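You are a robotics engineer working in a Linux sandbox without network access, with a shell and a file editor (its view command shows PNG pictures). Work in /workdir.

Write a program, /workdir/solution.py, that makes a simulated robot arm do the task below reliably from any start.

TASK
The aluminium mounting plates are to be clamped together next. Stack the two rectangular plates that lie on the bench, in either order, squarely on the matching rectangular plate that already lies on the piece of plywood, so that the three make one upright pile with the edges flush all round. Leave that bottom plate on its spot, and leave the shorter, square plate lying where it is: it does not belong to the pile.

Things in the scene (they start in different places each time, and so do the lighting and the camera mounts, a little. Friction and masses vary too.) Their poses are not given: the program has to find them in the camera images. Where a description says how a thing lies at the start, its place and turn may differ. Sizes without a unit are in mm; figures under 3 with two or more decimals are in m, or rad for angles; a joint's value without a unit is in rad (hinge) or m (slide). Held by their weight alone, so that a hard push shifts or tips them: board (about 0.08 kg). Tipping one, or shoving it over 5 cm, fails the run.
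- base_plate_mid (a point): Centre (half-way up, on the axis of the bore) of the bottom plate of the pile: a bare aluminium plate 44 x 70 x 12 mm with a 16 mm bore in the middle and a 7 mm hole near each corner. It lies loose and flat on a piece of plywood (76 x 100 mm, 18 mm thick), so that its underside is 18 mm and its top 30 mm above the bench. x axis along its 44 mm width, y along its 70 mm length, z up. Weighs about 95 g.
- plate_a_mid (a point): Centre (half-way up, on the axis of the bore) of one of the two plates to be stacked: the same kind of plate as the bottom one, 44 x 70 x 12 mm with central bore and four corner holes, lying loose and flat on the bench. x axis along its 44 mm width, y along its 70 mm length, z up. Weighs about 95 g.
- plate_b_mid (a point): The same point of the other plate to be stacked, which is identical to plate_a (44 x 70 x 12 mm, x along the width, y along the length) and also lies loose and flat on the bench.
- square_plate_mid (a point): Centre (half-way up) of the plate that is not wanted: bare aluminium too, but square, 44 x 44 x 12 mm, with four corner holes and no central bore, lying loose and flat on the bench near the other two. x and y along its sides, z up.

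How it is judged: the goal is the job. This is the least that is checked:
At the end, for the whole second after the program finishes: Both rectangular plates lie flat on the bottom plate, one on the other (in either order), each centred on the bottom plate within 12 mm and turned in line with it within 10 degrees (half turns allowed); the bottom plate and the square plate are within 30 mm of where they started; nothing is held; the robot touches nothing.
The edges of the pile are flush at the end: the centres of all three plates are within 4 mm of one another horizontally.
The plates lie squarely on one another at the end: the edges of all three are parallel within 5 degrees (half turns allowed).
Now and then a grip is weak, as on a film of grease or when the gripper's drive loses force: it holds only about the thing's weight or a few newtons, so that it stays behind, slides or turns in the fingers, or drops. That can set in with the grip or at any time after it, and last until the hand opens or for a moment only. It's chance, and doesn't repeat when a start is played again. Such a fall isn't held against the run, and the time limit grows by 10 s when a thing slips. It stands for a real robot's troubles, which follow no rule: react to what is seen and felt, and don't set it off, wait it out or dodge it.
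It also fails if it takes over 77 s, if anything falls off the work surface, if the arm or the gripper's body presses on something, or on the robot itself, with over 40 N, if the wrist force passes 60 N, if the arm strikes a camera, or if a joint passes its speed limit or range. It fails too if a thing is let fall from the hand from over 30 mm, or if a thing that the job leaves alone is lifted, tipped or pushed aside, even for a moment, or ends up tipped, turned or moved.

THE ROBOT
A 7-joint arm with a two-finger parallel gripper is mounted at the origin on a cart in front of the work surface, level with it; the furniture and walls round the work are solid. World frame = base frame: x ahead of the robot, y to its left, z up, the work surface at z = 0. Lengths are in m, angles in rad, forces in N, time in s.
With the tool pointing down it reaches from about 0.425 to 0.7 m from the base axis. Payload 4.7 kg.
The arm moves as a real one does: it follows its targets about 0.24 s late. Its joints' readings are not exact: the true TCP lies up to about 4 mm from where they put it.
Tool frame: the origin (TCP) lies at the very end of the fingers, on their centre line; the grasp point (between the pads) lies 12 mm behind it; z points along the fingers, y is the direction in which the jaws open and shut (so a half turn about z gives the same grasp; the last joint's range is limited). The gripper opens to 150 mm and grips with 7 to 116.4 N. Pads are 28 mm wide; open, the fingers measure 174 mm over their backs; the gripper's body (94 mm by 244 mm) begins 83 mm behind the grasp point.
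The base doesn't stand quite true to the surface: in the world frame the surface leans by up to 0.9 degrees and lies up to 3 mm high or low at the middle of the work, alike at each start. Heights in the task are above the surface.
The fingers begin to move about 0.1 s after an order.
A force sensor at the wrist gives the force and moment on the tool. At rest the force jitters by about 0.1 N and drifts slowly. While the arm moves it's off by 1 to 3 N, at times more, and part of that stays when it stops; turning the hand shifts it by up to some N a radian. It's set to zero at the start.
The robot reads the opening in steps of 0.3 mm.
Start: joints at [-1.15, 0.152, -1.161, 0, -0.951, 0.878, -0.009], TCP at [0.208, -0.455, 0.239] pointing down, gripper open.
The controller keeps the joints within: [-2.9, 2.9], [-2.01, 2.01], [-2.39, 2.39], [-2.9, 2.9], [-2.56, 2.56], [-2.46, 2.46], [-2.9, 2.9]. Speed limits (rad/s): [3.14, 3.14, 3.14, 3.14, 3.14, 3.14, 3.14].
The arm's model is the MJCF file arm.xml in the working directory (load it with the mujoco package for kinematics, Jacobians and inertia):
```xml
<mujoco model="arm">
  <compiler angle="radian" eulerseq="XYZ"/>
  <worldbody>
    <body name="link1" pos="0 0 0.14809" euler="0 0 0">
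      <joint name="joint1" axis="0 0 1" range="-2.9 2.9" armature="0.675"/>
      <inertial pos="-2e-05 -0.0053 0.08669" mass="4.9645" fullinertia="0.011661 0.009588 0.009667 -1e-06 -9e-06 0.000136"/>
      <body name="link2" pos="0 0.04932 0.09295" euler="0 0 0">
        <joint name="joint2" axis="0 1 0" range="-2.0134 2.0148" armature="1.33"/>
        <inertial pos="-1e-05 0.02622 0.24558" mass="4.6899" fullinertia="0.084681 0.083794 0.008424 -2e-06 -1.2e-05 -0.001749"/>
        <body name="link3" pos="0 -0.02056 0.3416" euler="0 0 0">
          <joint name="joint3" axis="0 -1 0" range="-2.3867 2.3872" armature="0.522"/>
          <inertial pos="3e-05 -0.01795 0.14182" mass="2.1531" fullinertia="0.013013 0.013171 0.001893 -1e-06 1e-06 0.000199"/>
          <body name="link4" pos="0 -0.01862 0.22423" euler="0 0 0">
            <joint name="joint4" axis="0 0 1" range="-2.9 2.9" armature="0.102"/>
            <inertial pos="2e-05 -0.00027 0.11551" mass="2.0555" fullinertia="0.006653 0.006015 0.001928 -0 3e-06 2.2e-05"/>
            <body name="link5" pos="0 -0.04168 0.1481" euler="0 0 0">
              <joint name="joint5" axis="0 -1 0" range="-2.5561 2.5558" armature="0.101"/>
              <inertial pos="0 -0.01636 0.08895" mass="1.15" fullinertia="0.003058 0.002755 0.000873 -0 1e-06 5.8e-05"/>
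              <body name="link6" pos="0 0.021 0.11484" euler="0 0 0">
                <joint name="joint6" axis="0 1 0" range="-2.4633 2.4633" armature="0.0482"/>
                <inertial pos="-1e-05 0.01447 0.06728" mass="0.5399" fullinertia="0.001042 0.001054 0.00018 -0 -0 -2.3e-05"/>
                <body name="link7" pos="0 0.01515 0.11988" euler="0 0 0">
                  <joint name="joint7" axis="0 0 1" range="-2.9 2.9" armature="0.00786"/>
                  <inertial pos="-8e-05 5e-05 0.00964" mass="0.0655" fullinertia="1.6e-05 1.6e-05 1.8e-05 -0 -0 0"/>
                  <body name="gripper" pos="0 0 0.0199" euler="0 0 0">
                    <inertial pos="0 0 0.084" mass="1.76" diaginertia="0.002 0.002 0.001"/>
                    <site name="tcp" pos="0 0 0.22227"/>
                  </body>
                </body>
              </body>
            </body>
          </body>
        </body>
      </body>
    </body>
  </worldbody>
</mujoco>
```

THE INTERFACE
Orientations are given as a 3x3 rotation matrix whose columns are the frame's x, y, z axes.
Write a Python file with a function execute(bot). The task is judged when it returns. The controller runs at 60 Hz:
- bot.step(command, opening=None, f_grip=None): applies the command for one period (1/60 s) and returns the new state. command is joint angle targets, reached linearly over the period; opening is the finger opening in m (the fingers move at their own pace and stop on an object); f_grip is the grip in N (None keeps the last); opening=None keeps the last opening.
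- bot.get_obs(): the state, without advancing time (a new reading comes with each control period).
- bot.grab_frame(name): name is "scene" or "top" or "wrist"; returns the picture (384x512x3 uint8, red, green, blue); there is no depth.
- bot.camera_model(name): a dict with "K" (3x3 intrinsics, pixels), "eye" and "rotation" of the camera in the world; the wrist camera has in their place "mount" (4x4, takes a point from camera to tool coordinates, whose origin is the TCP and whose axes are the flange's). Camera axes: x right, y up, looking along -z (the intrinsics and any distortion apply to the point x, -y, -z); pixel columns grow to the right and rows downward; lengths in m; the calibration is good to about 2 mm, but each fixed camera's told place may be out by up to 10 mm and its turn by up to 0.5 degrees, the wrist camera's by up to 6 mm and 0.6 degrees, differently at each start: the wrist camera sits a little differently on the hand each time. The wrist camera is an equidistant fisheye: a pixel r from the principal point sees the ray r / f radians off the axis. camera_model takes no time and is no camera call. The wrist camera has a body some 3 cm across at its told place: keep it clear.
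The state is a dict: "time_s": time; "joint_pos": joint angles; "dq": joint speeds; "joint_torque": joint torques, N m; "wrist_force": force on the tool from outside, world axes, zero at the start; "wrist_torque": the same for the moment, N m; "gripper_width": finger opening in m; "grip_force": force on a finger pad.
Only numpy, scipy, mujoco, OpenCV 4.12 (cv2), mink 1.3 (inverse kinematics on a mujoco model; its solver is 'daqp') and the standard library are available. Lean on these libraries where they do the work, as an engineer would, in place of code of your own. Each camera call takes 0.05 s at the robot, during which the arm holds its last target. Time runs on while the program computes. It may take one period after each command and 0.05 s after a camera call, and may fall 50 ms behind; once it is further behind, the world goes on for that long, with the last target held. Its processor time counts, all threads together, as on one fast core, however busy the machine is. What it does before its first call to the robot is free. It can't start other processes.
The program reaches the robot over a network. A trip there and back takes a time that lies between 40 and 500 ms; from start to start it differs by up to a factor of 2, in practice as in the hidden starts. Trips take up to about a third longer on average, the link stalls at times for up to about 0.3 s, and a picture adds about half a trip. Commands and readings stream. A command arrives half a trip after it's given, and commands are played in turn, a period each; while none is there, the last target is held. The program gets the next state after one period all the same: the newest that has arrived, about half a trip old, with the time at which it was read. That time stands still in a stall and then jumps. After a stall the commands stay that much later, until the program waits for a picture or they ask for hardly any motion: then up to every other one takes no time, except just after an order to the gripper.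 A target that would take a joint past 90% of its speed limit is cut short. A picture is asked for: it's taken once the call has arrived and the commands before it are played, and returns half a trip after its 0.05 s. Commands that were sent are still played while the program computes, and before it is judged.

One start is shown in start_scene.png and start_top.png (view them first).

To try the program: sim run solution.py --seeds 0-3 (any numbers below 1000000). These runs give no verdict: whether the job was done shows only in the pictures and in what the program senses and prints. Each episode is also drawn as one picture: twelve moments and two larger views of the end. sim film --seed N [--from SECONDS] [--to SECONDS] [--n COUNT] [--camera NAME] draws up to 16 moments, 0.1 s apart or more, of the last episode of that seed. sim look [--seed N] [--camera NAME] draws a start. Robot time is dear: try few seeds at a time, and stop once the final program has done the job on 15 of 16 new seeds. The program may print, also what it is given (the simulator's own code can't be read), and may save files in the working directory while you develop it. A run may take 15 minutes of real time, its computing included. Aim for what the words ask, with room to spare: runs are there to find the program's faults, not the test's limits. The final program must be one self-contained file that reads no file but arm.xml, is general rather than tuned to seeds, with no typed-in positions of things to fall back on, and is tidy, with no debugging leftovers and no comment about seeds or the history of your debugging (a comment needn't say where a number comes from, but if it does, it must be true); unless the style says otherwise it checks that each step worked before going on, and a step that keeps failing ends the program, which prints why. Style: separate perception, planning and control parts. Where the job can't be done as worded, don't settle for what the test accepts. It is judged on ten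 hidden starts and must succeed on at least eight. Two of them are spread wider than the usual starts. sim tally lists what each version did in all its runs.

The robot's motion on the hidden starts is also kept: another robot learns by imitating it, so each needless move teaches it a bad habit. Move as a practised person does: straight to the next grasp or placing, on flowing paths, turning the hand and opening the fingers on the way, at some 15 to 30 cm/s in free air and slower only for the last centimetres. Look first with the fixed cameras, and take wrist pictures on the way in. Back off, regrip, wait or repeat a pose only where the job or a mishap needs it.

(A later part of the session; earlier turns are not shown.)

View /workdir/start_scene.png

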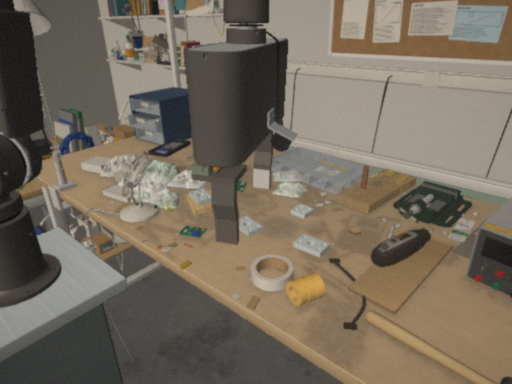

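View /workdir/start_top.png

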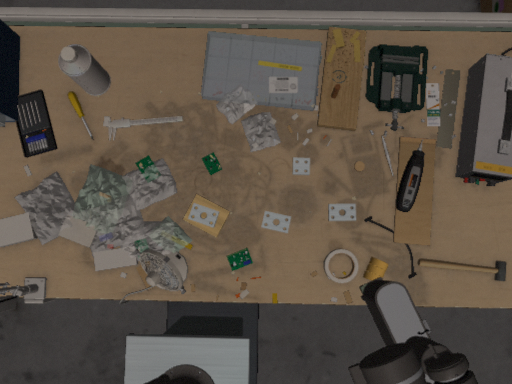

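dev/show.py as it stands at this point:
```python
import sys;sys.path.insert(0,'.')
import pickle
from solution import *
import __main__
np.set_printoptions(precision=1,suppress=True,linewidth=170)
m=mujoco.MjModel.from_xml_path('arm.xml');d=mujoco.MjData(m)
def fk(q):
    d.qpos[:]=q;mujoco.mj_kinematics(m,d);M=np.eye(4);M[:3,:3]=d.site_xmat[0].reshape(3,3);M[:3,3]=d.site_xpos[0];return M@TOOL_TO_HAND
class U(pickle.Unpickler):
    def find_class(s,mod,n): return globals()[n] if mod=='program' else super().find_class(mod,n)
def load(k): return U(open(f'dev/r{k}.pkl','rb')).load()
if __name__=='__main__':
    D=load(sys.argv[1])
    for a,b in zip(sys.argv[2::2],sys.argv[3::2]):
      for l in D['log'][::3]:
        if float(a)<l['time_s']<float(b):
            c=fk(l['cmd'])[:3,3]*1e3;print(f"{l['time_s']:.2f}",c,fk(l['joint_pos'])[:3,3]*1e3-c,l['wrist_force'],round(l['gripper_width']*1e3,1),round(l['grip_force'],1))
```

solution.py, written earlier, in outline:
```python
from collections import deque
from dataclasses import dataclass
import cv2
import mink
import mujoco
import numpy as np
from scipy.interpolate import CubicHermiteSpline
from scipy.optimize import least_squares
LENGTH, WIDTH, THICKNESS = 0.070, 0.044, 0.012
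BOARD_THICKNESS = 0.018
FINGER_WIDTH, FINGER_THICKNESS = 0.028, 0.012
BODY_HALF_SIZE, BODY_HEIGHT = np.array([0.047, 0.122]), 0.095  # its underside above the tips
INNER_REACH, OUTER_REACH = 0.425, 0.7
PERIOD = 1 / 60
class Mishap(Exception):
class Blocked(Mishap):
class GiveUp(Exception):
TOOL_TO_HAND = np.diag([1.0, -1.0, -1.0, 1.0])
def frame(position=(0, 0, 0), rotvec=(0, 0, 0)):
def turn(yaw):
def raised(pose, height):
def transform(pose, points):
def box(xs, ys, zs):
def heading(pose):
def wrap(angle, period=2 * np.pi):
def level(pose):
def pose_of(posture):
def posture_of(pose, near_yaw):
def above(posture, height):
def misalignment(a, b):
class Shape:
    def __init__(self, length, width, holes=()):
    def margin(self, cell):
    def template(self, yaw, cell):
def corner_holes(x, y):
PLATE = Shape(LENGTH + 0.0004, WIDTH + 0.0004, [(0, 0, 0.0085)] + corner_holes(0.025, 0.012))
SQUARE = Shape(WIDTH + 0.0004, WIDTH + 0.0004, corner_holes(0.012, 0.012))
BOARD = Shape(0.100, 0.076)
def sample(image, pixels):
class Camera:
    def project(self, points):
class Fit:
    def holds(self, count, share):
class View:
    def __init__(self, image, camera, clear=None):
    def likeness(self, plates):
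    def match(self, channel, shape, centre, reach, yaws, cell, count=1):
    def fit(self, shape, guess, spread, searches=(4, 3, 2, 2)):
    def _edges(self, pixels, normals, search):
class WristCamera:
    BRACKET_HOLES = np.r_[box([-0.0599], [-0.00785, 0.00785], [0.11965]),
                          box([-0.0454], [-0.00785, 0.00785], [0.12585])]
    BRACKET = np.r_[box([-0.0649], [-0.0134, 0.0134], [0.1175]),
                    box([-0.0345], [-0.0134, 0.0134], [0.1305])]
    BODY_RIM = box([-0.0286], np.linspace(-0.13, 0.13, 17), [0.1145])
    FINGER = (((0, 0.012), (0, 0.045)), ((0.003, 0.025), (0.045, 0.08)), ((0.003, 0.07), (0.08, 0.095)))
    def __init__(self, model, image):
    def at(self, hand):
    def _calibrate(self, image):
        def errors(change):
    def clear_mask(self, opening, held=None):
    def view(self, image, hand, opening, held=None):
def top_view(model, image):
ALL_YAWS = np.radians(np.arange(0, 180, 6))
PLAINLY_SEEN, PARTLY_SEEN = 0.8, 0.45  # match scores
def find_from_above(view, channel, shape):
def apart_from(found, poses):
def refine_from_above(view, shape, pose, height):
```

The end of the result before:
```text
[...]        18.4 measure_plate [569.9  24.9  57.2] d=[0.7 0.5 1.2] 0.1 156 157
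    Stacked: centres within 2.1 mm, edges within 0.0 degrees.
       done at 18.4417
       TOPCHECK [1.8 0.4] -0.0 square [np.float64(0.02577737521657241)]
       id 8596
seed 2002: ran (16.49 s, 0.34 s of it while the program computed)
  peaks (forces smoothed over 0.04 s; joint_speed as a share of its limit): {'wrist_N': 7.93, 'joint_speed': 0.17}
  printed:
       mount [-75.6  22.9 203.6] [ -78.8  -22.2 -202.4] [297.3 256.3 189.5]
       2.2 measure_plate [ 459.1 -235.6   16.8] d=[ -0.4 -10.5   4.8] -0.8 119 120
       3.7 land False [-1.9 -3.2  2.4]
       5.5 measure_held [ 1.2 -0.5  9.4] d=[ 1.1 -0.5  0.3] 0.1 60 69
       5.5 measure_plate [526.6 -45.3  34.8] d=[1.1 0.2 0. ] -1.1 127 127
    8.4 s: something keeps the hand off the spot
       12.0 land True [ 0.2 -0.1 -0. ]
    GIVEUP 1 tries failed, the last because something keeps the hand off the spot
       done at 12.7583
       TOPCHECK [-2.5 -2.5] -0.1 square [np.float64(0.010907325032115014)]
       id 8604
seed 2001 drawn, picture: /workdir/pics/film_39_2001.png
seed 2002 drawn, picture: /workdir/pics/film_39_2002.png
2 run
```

```bash
cd /workdir && cat > dev/tr.py <<'EOF'
import sys;sys.path.insert(0,'dev')
from show import *
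D=load(sys.argv[1]);L=D['log'];t0,t1,tg=map(float,sys.argv[2:5])
t=np.array([l['time_s'] for l in L]);G=L[np.searchsorted(t,tg)];g=fk(G['cmd'])[:3,3]
for i in range(np.searchsorted(t,t0),np.searchsorted(t,t1),4): print(f"{t[i]:.2f}",(fk(L[i]['cmd'])[:3,3]-g)*1e3,(fk(L[i]['joint_pos'])[:3,3]-g)*1e3,np.array(L[i]['wrist_force']),(np.array(L[i]['joint_pos'])-L[i]['cmd'])*1e3,np.array(L[i]['joint_torque'])[:3])
EOF
python dev/tr.py 8604 5.3 8.6 7.2; echo; python dev/tr.py 8596 14.2 16.8 16.5; cat dev/ov.py
```

```text
5.30 [-45.3 -87.6  14.9] [-50.3 -99.1  15.2] [ 0.7 -0.4  2.1] [-25.7  -1.3  -0.7   0.8  -0.4   3.6 -16.1] [  4.3 -44.3  15. ]
5.37 [-44.  -84.5  14.9] [-49.5 -97.3  15.1] [ 0.4 -1.   1.8] [-28.2  -2.5  -2.3   0.7  -0.7   2.1 -17.5] [  4.3 -44.1  15.2]
5.58 [-42.7 -81.9  14.8] [-47.1 -90.8  15.1] [ 0.6 -0.9  2. ] [-20.2  -4.1  -3.9   0.8  -1.2   0.4 -11.8] [  4.2 -35.7  18.9]
5.64 [-40.1 -77.   14.5] [-46.4 -88.5  15.1] [ 0.8 -0.5  1.7] [-26.2  -7.6  -7.2   0.8  -2.2  -0.7 -20.9] [  3.9 -33.1  20.2]
5.71 [-36.2 -69.4  14.1] [-45.8 -86.4  15.1] [ 0.2 -0.8  1.7] [-38.4 -13.3 -12.7   0.8  -3.9  -2.1 -36.4] [  4.4 -28.1  22.6]
5.78 [-31.9 -61.1  13.7] [-45.2 -84.4  15.1] [ 0.1 -0.4  1.8] [-52.  -20.  -19.2   0.8  -5.7  -3.9 -51.4] [  4.4 -18.2  27.1]
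5.84 [-27.6 -52.9  13.3] [-44.4 -81.4  14.6] [ 0.4 -3.5  2.5] [-62.8 -25.7 -25.9   0.   -7.5  -6.  -62.8] [  7.3 -18.   34.8]
5.91 [-23.3 -44.6  12.8] [-43.2 -75.   12.9] [-1.  -1.5  1.2] [-67.9 -28.6 -32.1   0.7  -9.9  -7.6 -70.4] [  4.4 -20.4  36.6]
5.97 [-18.9 -36.3  12.4] [-39.4 -68.6  12.4] [ 0.7 -1.3  1.1] [-71.  -30.8 -34.9   0.7 -11.1 -10.1 -75. ] [  5.3 -20.2  36. ]
6.04 [-14.6 -28.1  12. ] [-33.5 -61.7  12.6] [ 1.8 -1.5  1.2] [-72.1 -32.7 -35.8   0.8 -10.4 -12.7 -77.5] [  4.6 -20.   34.8]
6.11 [-10.3 -19.8  11.5] [-28.6 -54.1  12.7] [ 0.7 -1.4  1.8] [-72.2 -34.3 -36.6   0.7 -10.1 -13.1 -78.7] [  4.5 -20.2  34.6]
6.17 [ -6.6 -12.6  10.4] [-24.4 -46.   12.4] [ 0.6 -1.2  0.9] [-69.7 -35.1 -36.    0.8 -10.6 -11.5 -76.7] [  4.3 -20.7  35. ]
6.24 [-3.7 -7.1  8.6] [-20.1 -37.9  12.1] [ 1.3 -1.2  2.1] [-63.8 -34.5 -32.1   0.8 -11.1  -8.4 -70.5] [  4.2 -21.   35.1]
6.31 [-1.7 -3.2  6.1] [-15.7 -29.9  11.7] [ 0.9 -0.3  2.8] [-54.9 -32.8 -25.2   0.8 -11.6  -4.  -61.1] [  3.8 -21.2  34.8]
6.38 [-0.4 -0.9  3. ] [-11.6 -22.4  11. ] [ 1.  -0.3  1.9] [-43.9 -30.  -16.2   0.8 -12.1   1.2 -49.5] [  3.7 -21.4  34.5]
6.44 [-0.  0.  0.] [ -8.1 -15.4   9.8] [ 1.3 -0.6  2. ] [-31.4 -25.8  -7.    0.8 -12.2   6.1 -36.8] [  3.6 -21.7  34.4]
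6.51 [ 0. -0.  0.] [-5.2 -8.9  8. ] [ 1.6 -0.1  2.3] [-18.4 -18.6  -2.8   0.8  -9.3   6.1 -24.9] [  3.6 -22.1  34.3]
6.58 [ 0. -0.  0.] [-3.6 -2.9  5.7] [1.3 0.2 2.1] [ -6.7 -12.4  -0.9   0.8  -6.5   6.2 -15.9] [  3.5 -22.6  34.6]
6.64 [ 0. -0.  0.] [-2.9  2.2  3.5] [1.6 5.5 0.8] [  2.3  -7.6  -0.7   1.6  -4.4   6.2 -10.1] [ -1.3 -23.1  35.4]
6.71 [ 0. -0.  0.] [-2.9  1.4  2. ] [ 0.8 -0.8  1.4] [ 1.5 -4.5 -0.5  0.8 -2.9  6.2 -6.3] [  4.2 -23.2  35.3]
6.78 [ 0. -0.  0.] [-2.3  0.2  1.1] [ 0.8 -0.6  1.4] [-0.6 -2.6 -0.4  0.8 -1.9  4.8 -3.8] [  3.1 -23.   35.2]
6.84 [-0.  0.  0.] [-1.4 -0.8  0.7] [ 1.2 -0.3  1.8] [-2.5 -1.6 -0.1  0.8 -1.   3.2 -2.2] [  3.  -22.8  34.9]
6.91 [ 0. -0. -0.] [-1.  -1.7  0.5] [ 1.2 -0.7  1.9] [-4.  -1.   0.   0.7 -0.6  2.3 -1.3] [  4.  -22.7  34.8]
6.97 [ 0. -0. -0.] [-0.8 -2.3  0.3] [ 1.1 -0.7  1.8] [-5.1 -0.6  0.   0.8 -0.4  1.6 -0.8] [  4.3 -22.7  34.9]
7.04 [ 0. -0.  0.] [-0.7 -2.7  0.2] [ 0.8 -0.7  1.9] [-5.9 -0.4  0.   0.8 -0.2  1.2 -0.5] [  4.3 -22.7  34.9]
7.11 [-0.  0.  0.] [-0.6 -3.   0.2] [ 0.8 -0.6  1.8] [-6.4 -0.3  0.   0.8 -0.1  0.8 -0.3] [  4.3 -22.6  34.9]
7.17 [ 0. -0. -0.] [-0.5 -2.9  0.1] [ 0.9 -0.4  1.7] [-5.4 -0.2  0.  -0.3 -0.1  0.6 -0.2] [  4.6 -22.7  34.9]
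7.24 [-0.  0.  0.] [-0.3 -2.   0.1] [ 0.7 -0.3  1.7] [-3.7 -0.1  0.1 -0.2 -0.1  0.4 -0.1] [  3.8 -22.6  34.8]
7.31 [ 0.1  0.1 -2. ] [-0.2 -1.4  0.1] [ 1.  -0.4  1.6] [-2.7 -1.9  2.6 -0.2 -1.7  3.  -0.3] [  4.  -22.6  34.8]
7.38 [ 0.1  0.1 -4.1] [-0.1 -0.9  0.1] [ 0.6 -0.4  1.9] [-1.7 -3.8  5.5 -0.2 -3.5  5.9 -0.3] [  3.9 -22.6  34.6]
7.44 [ 0.1  0.1 -5.7] [ 0.1 -0.5 -0.1] [ 0.5 -0.6  2.2] [-1.  -5.   7.6 -0.2 -4.6  7.7 -0.2] [  4.  -22.2  32.6]
7.51 [ 0.1  0.1 -6.3] [ 0.8 -0.3 -0.5] [ 0.8 -0.6  1.9] [-0.5 -4.7  8.4 -0.2 -4.3  7.1 -0.1] [  3.9 -22.5  29.2]
7.58 [ 0.1  0.1 -6.3] [ 1.8 -0.2 -1. ] [ 0.5 -0.6  1.7] [-0.1 -3.5  8.4 -0.2 -3.3  5.3 -0.1] [  4.  -22.7  24.9]
7.64 [ 0.1  0.1 -6.3] [ 2.6 -0.2 -1.6] [ 0.6 -0.7  1.7] [ 0.  -2.3  8.4 -0.2 -2.2  3.6 -0.1] [  4.1 -22.9  20.7]
7.71 [ 2.9 -0.3 -1.6] [ 3.3 -0.3 -2. ] [ 0.7 -0.6  1.7] [ 0.1  0.9  0.2 -0.  -0.5 -1.9  0. ] [  4.1 -22.9  16.7]
7.78 [ 2.  -0.7  0.4] [ 3.7 -0.3 -2.3] [ 0.7 -0.4  1.8] [ 1.   3.7 -2.  -0.   2.8 -6.1  0.1] [  4.1 -23.   14.8]
7.84 [ 0.3 -1.3  3.9] [ 3.6 -0.3 -2.6] [ 0.3 -0.5  1.4] [  2.6   8.   -6.4  -0.    7.6 -12.7   0.2] [  4.  -24.6  15.6]
7.91 [-0.2 -1.6  5.1] [ 3.9 -0.3 -2.4] [ 1.2 -0.6  1.8] [  3.1   9.3  -7.3  -0.    9.2 -14.9   0.3] [  2.8 -30.9  18.3]
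7.97 [-0.2 -1.6  5.1] [ 3.7 -0.3 -2.5] [ 1.1 -0.6  1.4] [  3.1   9.3  -7.5  -0.    9.2 -14.7   0.3] [  0.9 -40.7  22.4]
8.04 [-0.2 -1.6  5.1] [ 2.4 -0.2 -2.4] [ 1.2 -0.6  2. ] [  3.1   9.3  -7.4  -0.    8.9 -11.3   0.3] [ -0.8 -50.   26.5]
8.11 [-0.2 -1.6  5.1] [ 0.1  0.1 -2.3] [ 1.2 -0.3  1.4] [ 3.1  8.5 -7.6 -0.   6.7 -7.7  0.3] [ -2.2 -49.9  30.1]
8.18 [-0.2 -1.6  5.1] [-1.6  0.2 -1.4] [ 0.5 -0.5  1.7] [ 3.1  6.7 -7.5  0.   4.4 -4.7  0.3] [ -3.4 -48.7  33.6]
8.24 [-0.2 -1.6  5.1] [-2.2  0.3 -0.4] [ 1.  -0.8  1.5] [ 3.1  4.8 -7.3 -0.   3.1 -3.3  0.3] [ -4.7 -48.3  35.2]
8.31 [-0.2 -1.6  5.1] [-2.3  0.2  0.7] [ 0.6 -0.4  1.6] [ 2.9  3.5 -6.1  0.   2.  -2.   0.3] [ -4.2 -48.7  35.3]
8.38 [-0.2 -1.6  5.1] [-1.6 -0.3  2.2] [ 1.1 -0.4  2.2] [ 2.2  2.2 -4.3 -0.   1.5 -1.5  0.3] [ -3.7 -48.   34.6]
8.44 [-0.2 -1.6  6. ] [-1.  -0.6  3.2] [ 0.9 -0.5  2. ] [ 1.6  2.1 -4.2 -0.   1.9 -2.4  0.3] [ -3.9 -48.   34.6]
8.51 [-0.2 -1.6  9.9] [-0.8 -0.9  3.8] [ 0.5 -0.4  1.7] [ 1.1  4.8 -8.7 -0.   4.6 -7.6  0.3] [ -3.8 -48.3  34.8]
8.57 [-0.2 -1.6 16.8] [-0.7 -1.2  4.3] [ 0.8 -0.6  1.4] [  0.7  10.  -18.   -0.    9.8 -17.    0.3] [ -3.9 -48.8  35.2]

14.29 [-38.6 -81.   19.4] [-42.2 -82.5  17.9] [ 0.6 -0.9  1.9] [-3.4 -3.8 -7.7 -0.3 -3.2 -3.4 -3.5] [  3.6 -22.3  35.1]
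14.36 [-37.3 -78.2  19.3] [-40.8 -81.8  18.3] [ 0.6 -0.7  1.8] [-7.3 -5.4 -8.4 -0.3 -3.  -4.5 -7.7] [  3.8 -22.6  35.1]
14.43 [-34.6 -72.6  19.1] [-39.9 -81.7  18.7] [ 0.6 -1.2  2. ] [-17.9 -10.4 -13.2  -0.3  -3.8  -6.  -17.6] [  4.3 -22.3  34.9]
14.49 [-30.8 -64.5  18.9] [-39.6 -81.3  18.9] [ 0.3 -1.   1.9] [-32.7 -18.1 -21.3  -0.3  -5.8  -8.1 -31.3] [  4.3 -22.1  35.3]
14.56 [-26.8 -56.1  18.7] [-38.7 -80.8  18.9] [ 0.1 -0.7  1.9] [-47.7 -25.5 -29.5  -0.3  -7.5 -10.6 -43.4] [  4.5 -22.   35.6]
14.62 [-22.7 -47.6  18.4] [-37.2 -80.1  19. ] [ 0.4 -0.7  1.9] [-61.9 -31.6 -36.3  -0.3  -8.8 -12.8 -52.2] [  4.5 -21.9  35.5]
14.69 [-18.7 -39.2  18.2] [-34.9 -79.2  18.9] [-0.  -3.   1.6] [-71.9 -36.1 -41.7  -4.7  -9.8 -14.8 -56.3] [ 10.6 -22.8  35.6]
14.76 [-14.7 -30.8  17.9] [-31.6 -72.2  18.9] [ 0.2 -2.5  2.3] [-73.  -39.8 -45.8  -5.5 -10.5 -16.3 -59.1] [  7.7 -22.2  35.2]
14.82 [-10.7 -22.4  17.7] [-27.4 -60.7  18.6] [ 0.7 -3.8  1.3] [-70.5 -42.4 -49.3  -0.6 -10.9 -18.  -61.1] [  3.9 -23.2  35.6]
14.89 [ -7.  -14.6  17. ] [-23.7 -50.7  18.4] [ 0.7 -2.1  1.9] [-65.6 -44.1 -50.6  -0.3 -11.7 -17.9 -61. ] [  3.8 -23.3  35.5]
14.96 [-4.1 -8.6 15.5] [-19.8 -41.1  18.2] [ 1.  -0.1  2.4] [-58.8 -43.7 -47.4   0.  -12.2 -15.8 -57.2] [  3.7 -23.5  35.4]
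15.03 [-2.  -4.2 13.3] [-15.9 -32.2  17.9] [ 0.1 -0.9  2.1] [-50.  -41.3 -40.   -0.1 -12.6 -11.3 -50.7] [  3.7 -24.   35.3]
15.09 [-0.7 -1.4 10.3] [-12.1 -23.8  17.4] [ 0.1 -0.1  2.2] [-39.5 -37.3 -29.5  -0.1 -12.8  -5.2 -42. ] [  3.7 -24.3  35. ]
15.16 [-0.1 -0.2  7.2] [ -8.7 -15.8  16.6] [-0.3 -0.8  2. ] [-27.3 -31.7 -17.4  -0.1 -12.5   1.3 -32. ] [  3.6 -24.7  34.9]
15.22 [-0.  -0.1  6.5] [-6.  -8.6 15.1] [0.7 2.5 2.6] [-15.1 -23.7  -9.3   0.4 -10.1   3.7 -22.3] [  0.2 -24.9  34.7]
15.29 [-0.  -0.1  6.5] [-3.9 -5.7 13. ] [ 1.2 -2.   2.2] [ -9.5 -16.1  -4.7  -0.2  -7.2   3.9 -14.5] [  4.2 -25.5  34.7]
15.36 [-0.  -0.   3.9] [-3.  -3.3 10.6] [ 0.8 -0.3  1.5] [ -5.6 -12.1   0.7  -0.   -6.7   7.5  -9.1] [  3.6 -26.4  35.5]
15.43 [-0.  -0.   3.9] [-2.7 -1.8  8.8] [ 0.5 -0.5  1.2] [-3.  -8.   1.5 -0.  -5.1  7.5 -5.6] [  3.1 -26.4  35.8]
15.49 [-0.  -0.   3.9] [-2.2 -1.3  7.6] [ 1.  -1.1  1.7] [-2.1 -5.4  1.9 -0.1 -3.5  7.5 -3.3] [  4.1 -25.7  35. ]
15.56 [-0.  -0.   3.9] [-2.1 -0.9  6.5] [ 0.2 -0.6  1.6] [-1.4 -3.3  1.8 -0.1 -2.5  6.9 -1.9] [  3.8 -26.1  33.8]
15.62 [-0.  -0.   3.4] [-1.1 -0.7  5.8] [ 0.4 -1.   1.8] [-1.2 -2.4  2.6 -0.1 -1.9  5.6 -1.1] [  4.  -26.2  32.9]
15.69 [-0.  -0.   2.4] [-0.2 -0.6  5.5] [ 0.8 -0.8  2. ] [-1.  -2.5  4.1 -0.1 -1.9  5.3 -0.6] [  4.1 -25.8  32. ]
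15.76 [-0.  -0.   1.9] [ 0.1 -0.5  5.2] [ 0.2 -0.8  1.9] [-0.8 -2.3  4.7 -0.1 -2.   5.1 -0.3] [  4.  -25.9  30.5]
15.82 [-0.  -0.   0.8] [ 0.6 -0.4  4.9] [ 0.5 -1.1  1.8] [-0.7 -2.7  6.2 -0.1 -2.3  5.5 -0.2] [  4.  -25.8  28.3]
15.89 [-0.  -0.   0.8] [ 1.1 -0.3  4.6] [ 0.3 -0.9  2. ] [-0.5 -2.1  6.2 -0.1 -1.9  4.4 -0.1] [  4.  -25.8  25.9]
15.96 [-0.  -0.   0.8] [ 1.7 -0.2  4.4] [ 0.5 -0.8  2.1] [-0.4 -1.6  6.2 -0.1 -1.4  3.2 -0. ] [  4.  -25.8  22.7]
16.02 [-0.  -0.   0.8] [ 2.2 -0.2  4.1] [ 0.6 -0.8  1.9] [-0.3 -1.   6.2 -0.1 -0.9  2.1 -0. ] [  4.  -26.   19.7]
16.09 [-0.  -0.   0.8] [ 2.5 -0.1  3.9] [ 0.6 -0.7  1.9] [-0.2 -0.6  6.2 -0.1 -0.6  1.4 -0. ] [  4.  -25.9  16.9]
16.16 [-0.  -0.   0.8] [ 2.7 -0.   3.7] [ 0.6 -0.8  1.8] [-0.1 -0.4  6.2 -0.1 -0.3  0.9  0. ] [  4.  -26.   14.1]
16.23 [-0.  -0.   0.8] [2.7 0.  3.4] [ 0.9 -0.8  2.3] [-0.1 -0.4  5.4 -0.1 -0.   0.4  0. ] [  4.  -25.4  15. ]
16.29 [-0.  -0.   0.8] [ 1.8 -0.   2.6] [ 0.3 -1.   1.7] [-0.  -0.1  3.8 -0.1 -0.1  0.4 -0. ] [  4.  -26.1  15.5]
16.36 [-0. -0.  0.] [ 1.2 -0.   2. ] [ 0.5 -0.9  1.9] [-0.  -0.6  3.7 -0.1 -0.6  1.5 -0. ] [  4.  -26.   15.4]
16.43 [0. 0. 0.] [ 0.8 -0.   1.6] [ 0.6 -0.7  2. ] [-0.  -0.6  2.9 -0.1 -0.6  1.5  0. ] [  4.  -25.8  15.4]
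16.49 [0. 0. 0.] [ 0.4 -0.   1.3] [ 0.8 -0.5  1.9] [-0.  -0.6  2.2 -0.1 -0.6  1.5  0. ] [  4.  -25.7  15.3]
16.56 [-0. -0. -0.] [ 0.2 -0.   1. ] [ 0.4 -0.7  3.7] [-0.  -0.5  1.7 -0.1 -0.7  1.2 -0.1] [  4.  -25.4  14.9]
16.62 [-0. -0.  0.] [ 0.4 -0.   1. ] [ 0.4 -0.9  4.7] [ 0.  -0.6  1.5 -0.1 -0.6  0.7 -0.1] [  4.  -24.6  14.5]
16.69 [-0. -0.  0.] [ 0.4 -0.   0.9] [ 0.1 -0.9  5.4] [ 0.  -0.7  1.3 -0.1 -0.4  0.6 -0.2] [  4.  -24.1  14.4]
16.76 [-0. -0.  0.] [0.5 0.  0.9] [ 0.1 -0.8  5.8] [ 0.  -0.7  1.1 -0.1  0.   0.6 -2. ] [  4.  -23.9  14.2]
from show import *
def tile(D,e,sc=3.2):
    name,k,cam,clear,a,r=e;im=D['im'][k]['im'][...,::-1].copy()
    if r is None: P=a[0]@a[1] if name=='measure_held' else a[0]
    else: P=a[0]@r if name=='measure_held' else r
    if np.shape(P)!=(4,4): return np.zeros((int(150*sc),int(150*sc),3),np.uint8)
    uv=cam.project(transform(P,PLATE.points));c=np.clip(np.rint(uv.mean(0)).astype(int)-75,0,[362,234])
    o=cv2.resize(im[c[1]:c[1]+150,c[0]:c[0]+150],None,fx=sc,fy=sc,interpolation=cv2.INTER_CUBIC)
    for u,ok in zip(uv,sample(clear.astype(np.float32),uv[None])[0]):
        if ok>.99:cv2.circle(o,tuple(np.rint(((u-c+.5)*sc-.5)*8).astype(int)),8,(0,0,255) if r is None else (0,200,0),-1,cv2.LINE_AA,3)
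    cv2.putText(o,f"{name} {D['im'][k]['post']['time_s']:.1f}",(3,16),0,.6,(255,0,0),2);return o
if __name__=='__main__':
    T=[]
    for k in sys.argv[1:]:
        D=load(k);T+=[tile(D,e) for e in D['ev']]
    while len(T)%4:T.append(T[0]*0)
    cv2.imwrite('m0.png',np.vstack([np.hstack(T[i:i+4]) for i in range(0,len(T),4)]))
```

```bash
cd /workdir && ls -t dev/r*.pkl | head -20; python dev/ov.py 8596; cat > dev/st.py <<'EOF'
import sys,glob,os;sys.path.insert(0,'dev')
from show import *
for f in sorted(glob.glob('dev/r*.pkl'),key=os.path.getmtime)[-14:]:
    k=f[5:-4]
    try:D=load(k)
    except Exception as e: print(k,e);continue
    ev=D['ev'];print('==',k,'top', None if 'truth' not in D else (D['truth'][1]-D['truth'][0])[:2,3]*1e3)
    for a,b in zip(ev,ev[1:]):
        if a[0]=='measure_held' and b[0]=='measure_plate' and a[5] is not None and b[5] is not None:
            hand=a[4][0];r=b[5];e=b[4][0];R=hand[:3,:3].T
            im=D['im'][a[1]];v=(fk(im['post']['joint_pos'])-fk(im['pre']['joint_pos']))[:2,3]/(im['post']['time_s']-im['pre']['time_s'])
            print(f"{im['post']['time_s']:5.1f} yaw {np.degrees(heading(hand)):5.0f} pile in hand",R@(r-hand)[:3,3]*1e3,'d(hand)',R@(r-e)[:3,3]*1e3,'held',a[5][:3,3]*1e3,'v',round(np.linalg.norm(v)*1e3),'doubt',b[4][2])
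EOF
python dev/st.py
```

View /workdir/m0.png

```text
dev/r8596.pkl
dev/r8604.pkl
dev/r5547.pkl
dev/r3715.pkl
dev/r3202.pkl
dev/r2039.pkl
dev/r6124.pkl
dev/r7291.pkl
dev/r5629.pkl
dev/r4202.pkl
dev/r4554.pkl
dev/r7512.pkl
dev/r6482.pkl
dev/r3696.pkl
dev/r3865.pkl
dev/r9722.pkl
dev/r489.pkl
== 3696 top [1.2 1. ]
  6.3 yaw   162 pile in hand [  12.4 -101.2  -27.2] d(hand) [ 4.4 -1.5 -1.2] held [-1.  -0.3  8.4] v 48 doubt 0.004
 13.1 yaw   162 pile in hand [  12.8 -106.1  -26.9] d(hand) [ 0.2 -0.8 -0.1] held [-0.4 -0.2  8.7] v 67 doubt 0.001
== 6482 top [1.1 1. ]
  7.3 yaw  -173 pile in hand [-14.  -87.4 -26.7] d(hand) [ 2.3 -1.2 -1.2] held [ 0.6 -0.2  8.3] v 51 doubt 0.004
 14.1 yaw   -84 pile in hand [-94.9 -65.3 -23.5] d(hand) [-1.5 -0.8  2. ] held [-13.   -0.3   8. ] v 74 doubt 0.001
== 7512 top None
  6.2 yaw  -114 pile in hand [-74.5 -30.7 -25.1] d(hand) [-1.2  1.5 -1. ] held [-2.1 -0.1  8.2] v 34 doubt 0.004
 12.4 yaw  -112 pile in hand [-45.   12.5 -24.1] d(hand) [-0.2 -0.1  0.3] held [0.6 0.1 8.9] v 34 doubt 0.001
== 4554 top None
  6.4 yaw   173 pile in hand [ -0.5 -97.6 -24.2] d(hand) [ 3.4 -1.6 -0.1] held [ 1.4 -0.3  7.5] v 51 doubt 0.004
 12.9 yaw   174 pile in hand [ -4.7 -97.8 -24.9] d(hand) [-1.1 -0.5 -0.3] held [-0.1 -0.4  7.8] v 65 doubt 0.001
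== 4202 top None
  6.0 yaw   178 pile in hand [ -5.8 -92.2 -24. ] d(hand) [-0.5  0.1 -0.2] held [ 0.9 -0.6  9.1] v 49 doubt 0.004
 13.7 yaw   178 pile in hand [ -3.8 -92.3 -23.6] d(hand) [-0.4  0.1  0.4] held [-1.1 -0.6  8.3] v 50 doubt 0.001
== 5629 top None
  6.1 yaw  -100 pile in hand [-76.2   3.7 -26.3] d(hand) [-0.1 -0.9 -2.7] held [-3.9 -0.1  6.9] v 49 doubt 0.004
 12.4 yaw  -101 pile in hand [-28.9  27.8 -22.9] d(hand) [0.7 0.2 0.5] held [-0.  -0.   6.5] v 50 doubt 0.001
== 7291 top None
  6.5 yaw   -85 pile in hand [-66.3  17.4 -21.9] d(hand) [-3.5 -3.8  2.2] held [ 2.2 -0.3  8.5] v 48 doubt 0.004
 12.8 yaw   -83 pile in hand [-75.8 -41.  -25.5] d(hand) [-0.4  0.4 -0.3] held [ 0.1 -0.2  8.8] v 61 doubt 0.001
== 6124 top [0.7 2. ]
  6.6 yaw   -99 pile in hand [-80.2  -8.5 -25.6] d(hand) [-1.3 -4.8 -2.1] held [-0.1 -1.1  8.3] v 45 doubt 0.004
 16.5 yaw   -98 pile in hand [-50.1  -5.4 -27.3] d(hand) [-1.8 -0.4  0. ] held [-0.1 -1.2  9.1] v 101 doubt 0.001
 28.8 yaw   -99 pile in hand [-75.9 -12.  -23.5] d(hand) [-0.2  0.2  0.1] held [-0.1 -1.1  8.5] v 44 doubt 0.001
 34.5 yaw   -97 pile in hand [-59.2  -5.1 -21.9] d(hand) [-4.2  0.1  0.6] held [ 0.9 -1.1  8.7] v 53 doubt 0.001
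 45.2 yaw  -100 pile in hand [-46.9  -7.3 -21.8] d(hand) [-0.4  0.2  0.3] held [ 0.4 -1.1  8.1] v 8 doubt 0.001
 54.1 yaw   -99 pile in hand [-72.4 -11.4 -23.5] d(hand) [0.  0.2 0.1] held [-2.2 -1.1  8.9] v 36 doubt 0.001
== 2039 top [0.  0.3]
  6.0 yaw   103 pile in hand [ -8.5 -87.  -25.2] d(hand) [ 0.9  1.3 -2.3] held [ 1.3 -0.2  9.1] v 58 doubt 0.004
 12.6 yaw   103 pile in hand [  4.5  47.3 -23.9] d(hand) [ 0.2 -0.4  0.3] held [ 1.3 -0.2  7.2] v 52 doubt 0.001
== 3202 top [-0.1 -1.4]
 15.4 yaw  -105 pile in hand [-68.8 -14.  -24.3] d(hand) [-2.3 -4.3 -0.9] held [-1.2 -0.8  8.7] v 53 doubt 0.004
 21.7 yaw  -104 pile in hand [-48.2  20.7 -22.7] d(hand) [ 0.7 -0.2  0.8] held [ 0.9 -0.8  8.6] v 48 doubt 0.001
 27.7 yaw  -106 pile in hand [-39.6  16.6 -22.7] d(hand) [-4.7  2.2  0.1] held [ 0.2 -0.9  8.4] v 54 doubt 0.001
 35.9 yaw  -105 pile in hand [-32.9   2.1 -24.3] d(hand) [ 0.6 -0.6 -0.2] held [-2.8 -0.9  7.9] v 37 doubt 0.001
 43.6 yaw  -104 pile in hand [-49.8  20.6 -21.8] d(hand) [ 0.1 -0.2  1.7] held [ 0.  -0.8  8.5] v 46 doubt 0.001
== 3715 top [ 0.2 -0.6]
  6.1 yaw  -123 pile in hand [-66.9 -15.6 -25.9] d(hand) [ 1.   1.  -2.2] held [ 0.7 -0.5  8.5] v 39 doubt 0.004
 13.3 yaw   148 pile in hand [-33.4 -14.1 -23.5] d(hand) [-0.2 -0.1  0.1] held [ 0.1 -0.4  9.3] v 54 doubt 0.001
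== 5547 top [ 1.4 -1.1]
  5.7 yaw   166 pile in hand [   1.5 -104.5  -27.5] d(hand) [ 0.9  0.5 -2.8] held [-0.3  0.4  9.2] v 52 doubt 0.004
 13.3 yaw   166 pile in hand [-14.9 -91.8 -23.7] d(hand) [-0.4  0.6 -0.1] held [1.3 0.5 9.3] v 43 doubt 0.001
== 8604 top [-2.5 -2.5]
  5.5 yaw   154 pile in hand [  -1.2 -107.4  -23.1] d(hand) [-0.9 -0.6  0. ] held [ 1.2 -0.5  9.4] v 33 doubt 0.004
== 8596 top [1.8 0.4]
  6.0 yaw   150 pile in hand [   8.1 -108.7  -28.8] d(hand) [-0.8 -1.1 -3.1] held [ 0.3 -0.9  7.9] v 43 doubt 0.004
 14.3 yaw   149 pile in hand [  3.8 -98.4 -20.4] d(hand) [-1.2 -1.9  0.5] held [-1.3 -0.9  7.9] v 37 doubt 0.001
```

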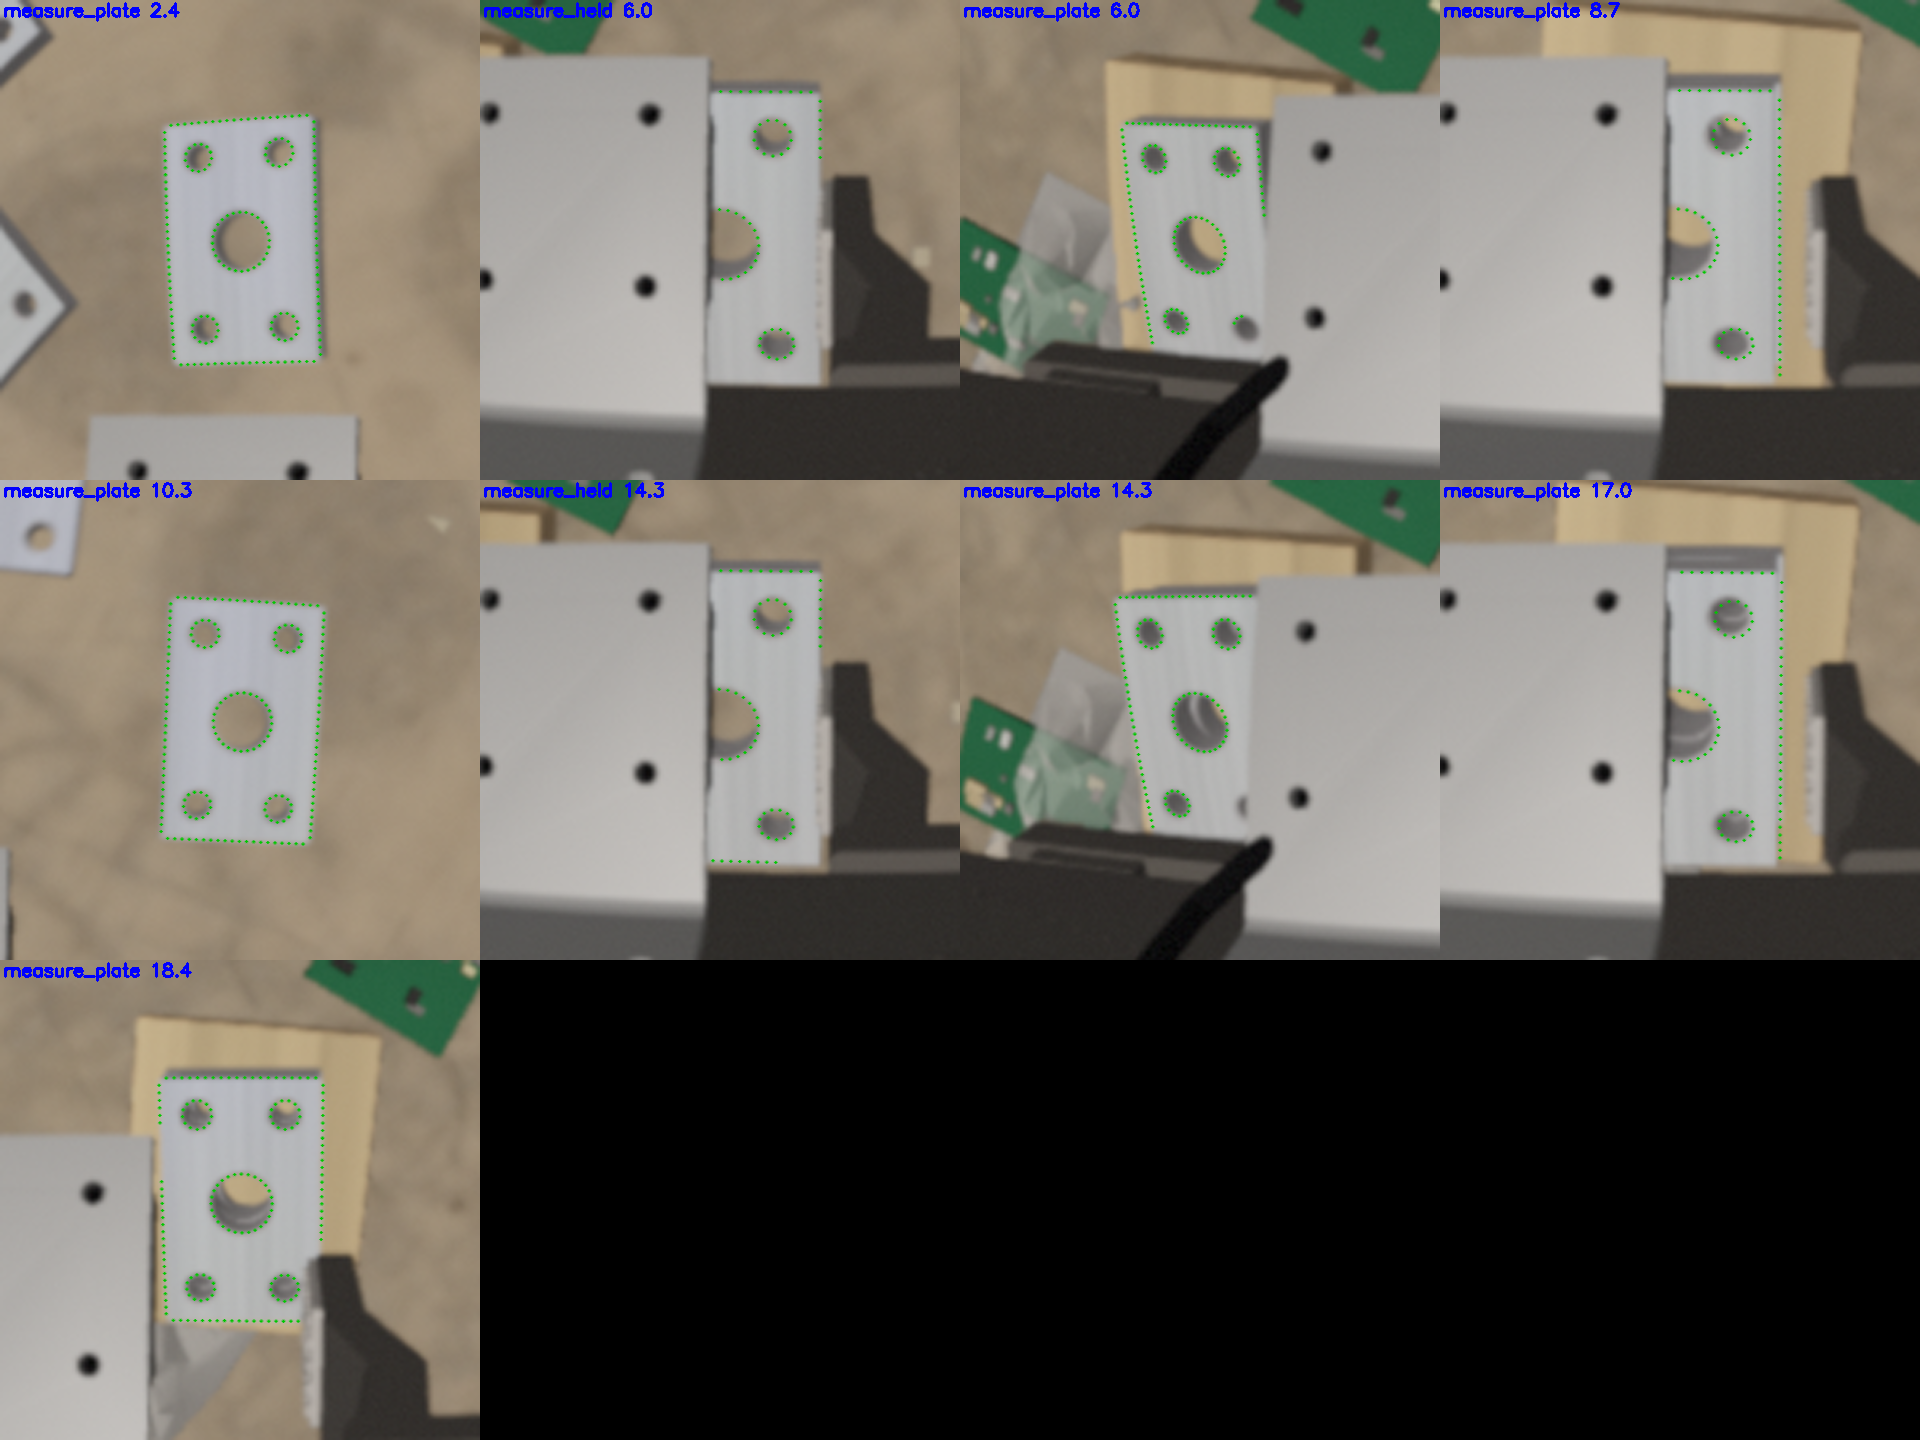

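```bash
cd /workdir && cat > dev/mdl.py <<'EOF'
import sys;sys.path.insert(0,'dev')
from show import *
from scipy.optimize import minimize
def grid(k):
    L=load(k)['log'];t=np.array([l['time_s'] for l in L]);t=np.maximum.accumulate(t)+np.arange(len(t))*1e-7
    T=np.arange(t[0],t[-1],1/60);i=np.clip(np.searchsorted(t,T+1e-3)-1,0,None)
    q=np.array([l['joint_pos'] for l in L]);ok=abs(t[i]-T)<.012
    return np.array([L[j]['cmd'] for j in i]),q[i],ok
def sim(u,q0,d,tau,w):
    n=np.arange(len(u));ud=np.interp(n-d*60,n,u).tolist();x=q=q0;o=[]
    for c in ud:
        x+=(c-q)/tau/60;q=min(max(q,x-w/2),x+w/2);o.append(q)
    return np.array(o)
if __name__=='__main__':
  for k in('8596','8604','5547','3715'):
    u,q,ok=grid(k);r=[]
    for j in(0,1,2,4,5):
        f=lambda p:np.mean(np.sqrt((sim(u[:,j],q[0,j],p[0],p[1],abs(p[2]))-q[:,j])[ok]**2+1e-6))
        s=minimize(f,[.15,.13,.01],method='Nelder-Mead');r.append(np.r_[s.x*1e3,s.fun*1e3])
    print(k,*r)
EOF
python dev/mdl.py
```

```text
8596 [219.9  94.7   1.8   6.4] [165.1 146.4  13.5   2.6] [158.5 162.7  17.7   3.6] [151.2 168.5   7.5   1.5] [136.9 176.5  11.2   2.7]
8604 [204.2  99.5   9.5   2.2] [153.2 151.4  13.6   1.5] [145.7 157.7  19.2   1.7] [151.6 156.5   7.6   1.3] [149.  154.3  10.9   1.6]
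5547 [196.7  97.4   0.    2.5] [148.3 146.1  13.7   1.8] [139.9 169.5  16.5   2.6] [138.9 166.5   7.6   1.4] [109.  192.2  12.4   2.3]
3715 [177.3 109.6  11.3   2.6] [134.9 155.4  13.3   1.9] [135.2 159.7  17.5   2.4] [124.3 171.9   7.8   1.5] [120.1 170.6   9.2   2.1]
```

```bash
cd /workdir && cat > dev/fake.py <<'EOF'
import sys;sys.path.insert(0,'dev')
from show import *
import solution as S
TAU=np.array([.11,.15,.16,.155,.165,.17,.14]);W=np.array([9,13.5,18,2,7.6,11,3])*1e-3;DL=np.array([11,9,9,9,9,8,9])
class Fake:
    def __init__(s):
        s.q=np.array([-1.15,0.152,-1.161,0,-0.951,0.878,-0.009]);s.x=s.q.copy();s.u=[s.q.copy()]*12;s.t=0;s.floor=-1;s.first=None
    def get_obs(s):
        p=fk(s.q)[:3,3];f=max(0,s.floor-p[2])*3000
        if f and s.first is None:s.first=(s.t,p)
        return dict(time_s=s.t,joint_pos=s.q.copy(),dq=0*s.q,wrist_force=np.array([0,0,f]),gripper_width=.044,grip_force=40)
    def step(s,q,**k):
        s.u.append(q);c=np.array([s.u[-1-DL[j]][j] for j in range(7)]);s.x+=(c-s.q)/TAU/60;s.q=np.clip(s.q,s.x-W/2,s.x+W/2);s.t+=1/60;return s.get_obs()
def trial(rng,clear,vert,hover,cruise=.14):
    S.HOVER=hover
    goal=np.r_[rng.uniform(.46,.6),rng.uniform(-.15,.08),.035,np.pi+rng.uniform(-.5,1.5),0,0]
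    start=np.r_[rng.uniform(.36,.6),rng.uniform(-.42,-.2),.035+clear,goal[3]-.4,0,0]
    b=Fake();a=S.Arm(b,m);a.move([Waypoint(start)]);a.settle()
    u=(start-goal)[:2];u/=np.linalg.norm(u);r=rng.uniform(-.4,.4);u=turn(r)[:2,:2]@u
    over=above(goal,clear);vp=over+np.r_[u*rng.uniform(.05,.105),0,0,0,0]
    a.move([Waypoint(vp,.03,speed=.05),Waypoint(over)],until=vp)
    for _ in range(7):a.step()
    a.speed=.025;t0=b.t;b.floor=goal[2]+rng.uniform(-1.2,2.4)*1e-3
    try:a.land(come_down(above(goal,-PRESS),vert),cruise=cruise,feel_from=.013,laying=True)
    except Blocked:return np.nan,np.nan,np.nan
    e=np.linalg.norm((a.position()-goal[:3])[:2]);return b.t-t0,e*1e3,np.linalg.norm(b.first[1][:2]-goal[:2])*1e3 if b.first else e*1e3
if __name__=='__main__':
  for p in eval(sys.argv[1]):
    rng=np.random.default_rng(0);R=np.array([trial(rng,*p) for _ in range(40)])
    print(p,'blocked',np.isnan(R[:,0]).sum(),'time %.2f max %.2f  err %.2f max %.2f first-touch err %.2f max %.2f'%tuple(f(R[:,i]) for i in range(3) for f in(np.nanmean,np.nanmax)))
EOF
python dev/fake.py "[(.02,.017,.003),(.02,.017,.005),(.02,.017,.006),(.03,.027,.003),(.03,.027,.005),(.04,.037,.003),(.04,.037,.005)]"
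```

```text
(0.02, 0.017, 0.003) blocked 0 time 1.76 max 2.65  err 0.36 max 1.37 first-touch err 0.49 max 2.38
(0.02, 0.017, 0.005) blocked 0 time 1.81 max 2.45  err 0.48 max 2.26 first-touch err 0.75 max 3.06
(0.02, 0.017, 0.006) blocked 0 time 1.85 max 2.52  err 0.45 max 1.96 first-touch err 0.72 max 2.99
(0.03, 0.027, 0.003) blocked 0 time 1.63 max 2.35  err 0.10 max 0.47 first-touch err 0.18 max 0.78
(0.03, 0.027, 0.005) blocked 0 time 1.70 max 2.47  err 0.11 max 1.13 first-touch err 0.21 max 1.78
(0.04, 0.037, 0.003) blocked 0 time 1.58 max 2.12  err 0.06 max 0.26 first-touch err 0.10 max 0.43
(0.04, 0.037, 0.005) blocked 0 time 1.65 max 2.27  err 0.04 max 0.14 first-touch err 0.06 max 0.23
```

```bash
cd /workdir && sed -i 's/,.035+clear,goal\[3\]/,.055,goal[3]/; s/range(40)/range(80)/' dev/fake.py && python dev/fake.py "[(.02,.017,.003),(.03,.027,.003),(.035,.032,.003),(.035,.035,.003),(.035,.035,.004),(.04,.04,.003),(.04,.04,.004)]"
```

```text
(0.02, 0.017, 0.003) blocked 0 time 1.77 max 2.65  err 0.37 max 2.21 first-touch err 0.51 max 2.38
(0.03, 0.027, 0.003) blocked 0 time 1.63 max 2.35  err 0.10 max 0.50 first-touch err 0.18 max 0.80
(0.035, 0.032, 0.003) blocked 0 time 1.60 max 2.30  err 0.07 max 0.34 first-touch err 0.12 max 0.53
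(0.035, 0.035, 0.003) blocked 0 time 1.59 max 2.18  err 0.06 max 0.31 first-touch err 0.11 max 0.49
(0.035, 0.035, 0.004) blocked 0 time 1.62 max 2.27  err 0.05 max 0.22 first-touch err 0.09 max 0.43
(0.04, 0.04, 0.003) blocked 0 time 1.57 max 2.07  err 0.05 max 0.23 first-touch err 0.08 max 0.35
(0.04, 0.04, 0.004) blocked 0 time 1.60 max 2.10  err 0.04 max 0.20 first-touch err 0.07 max 0.28
```

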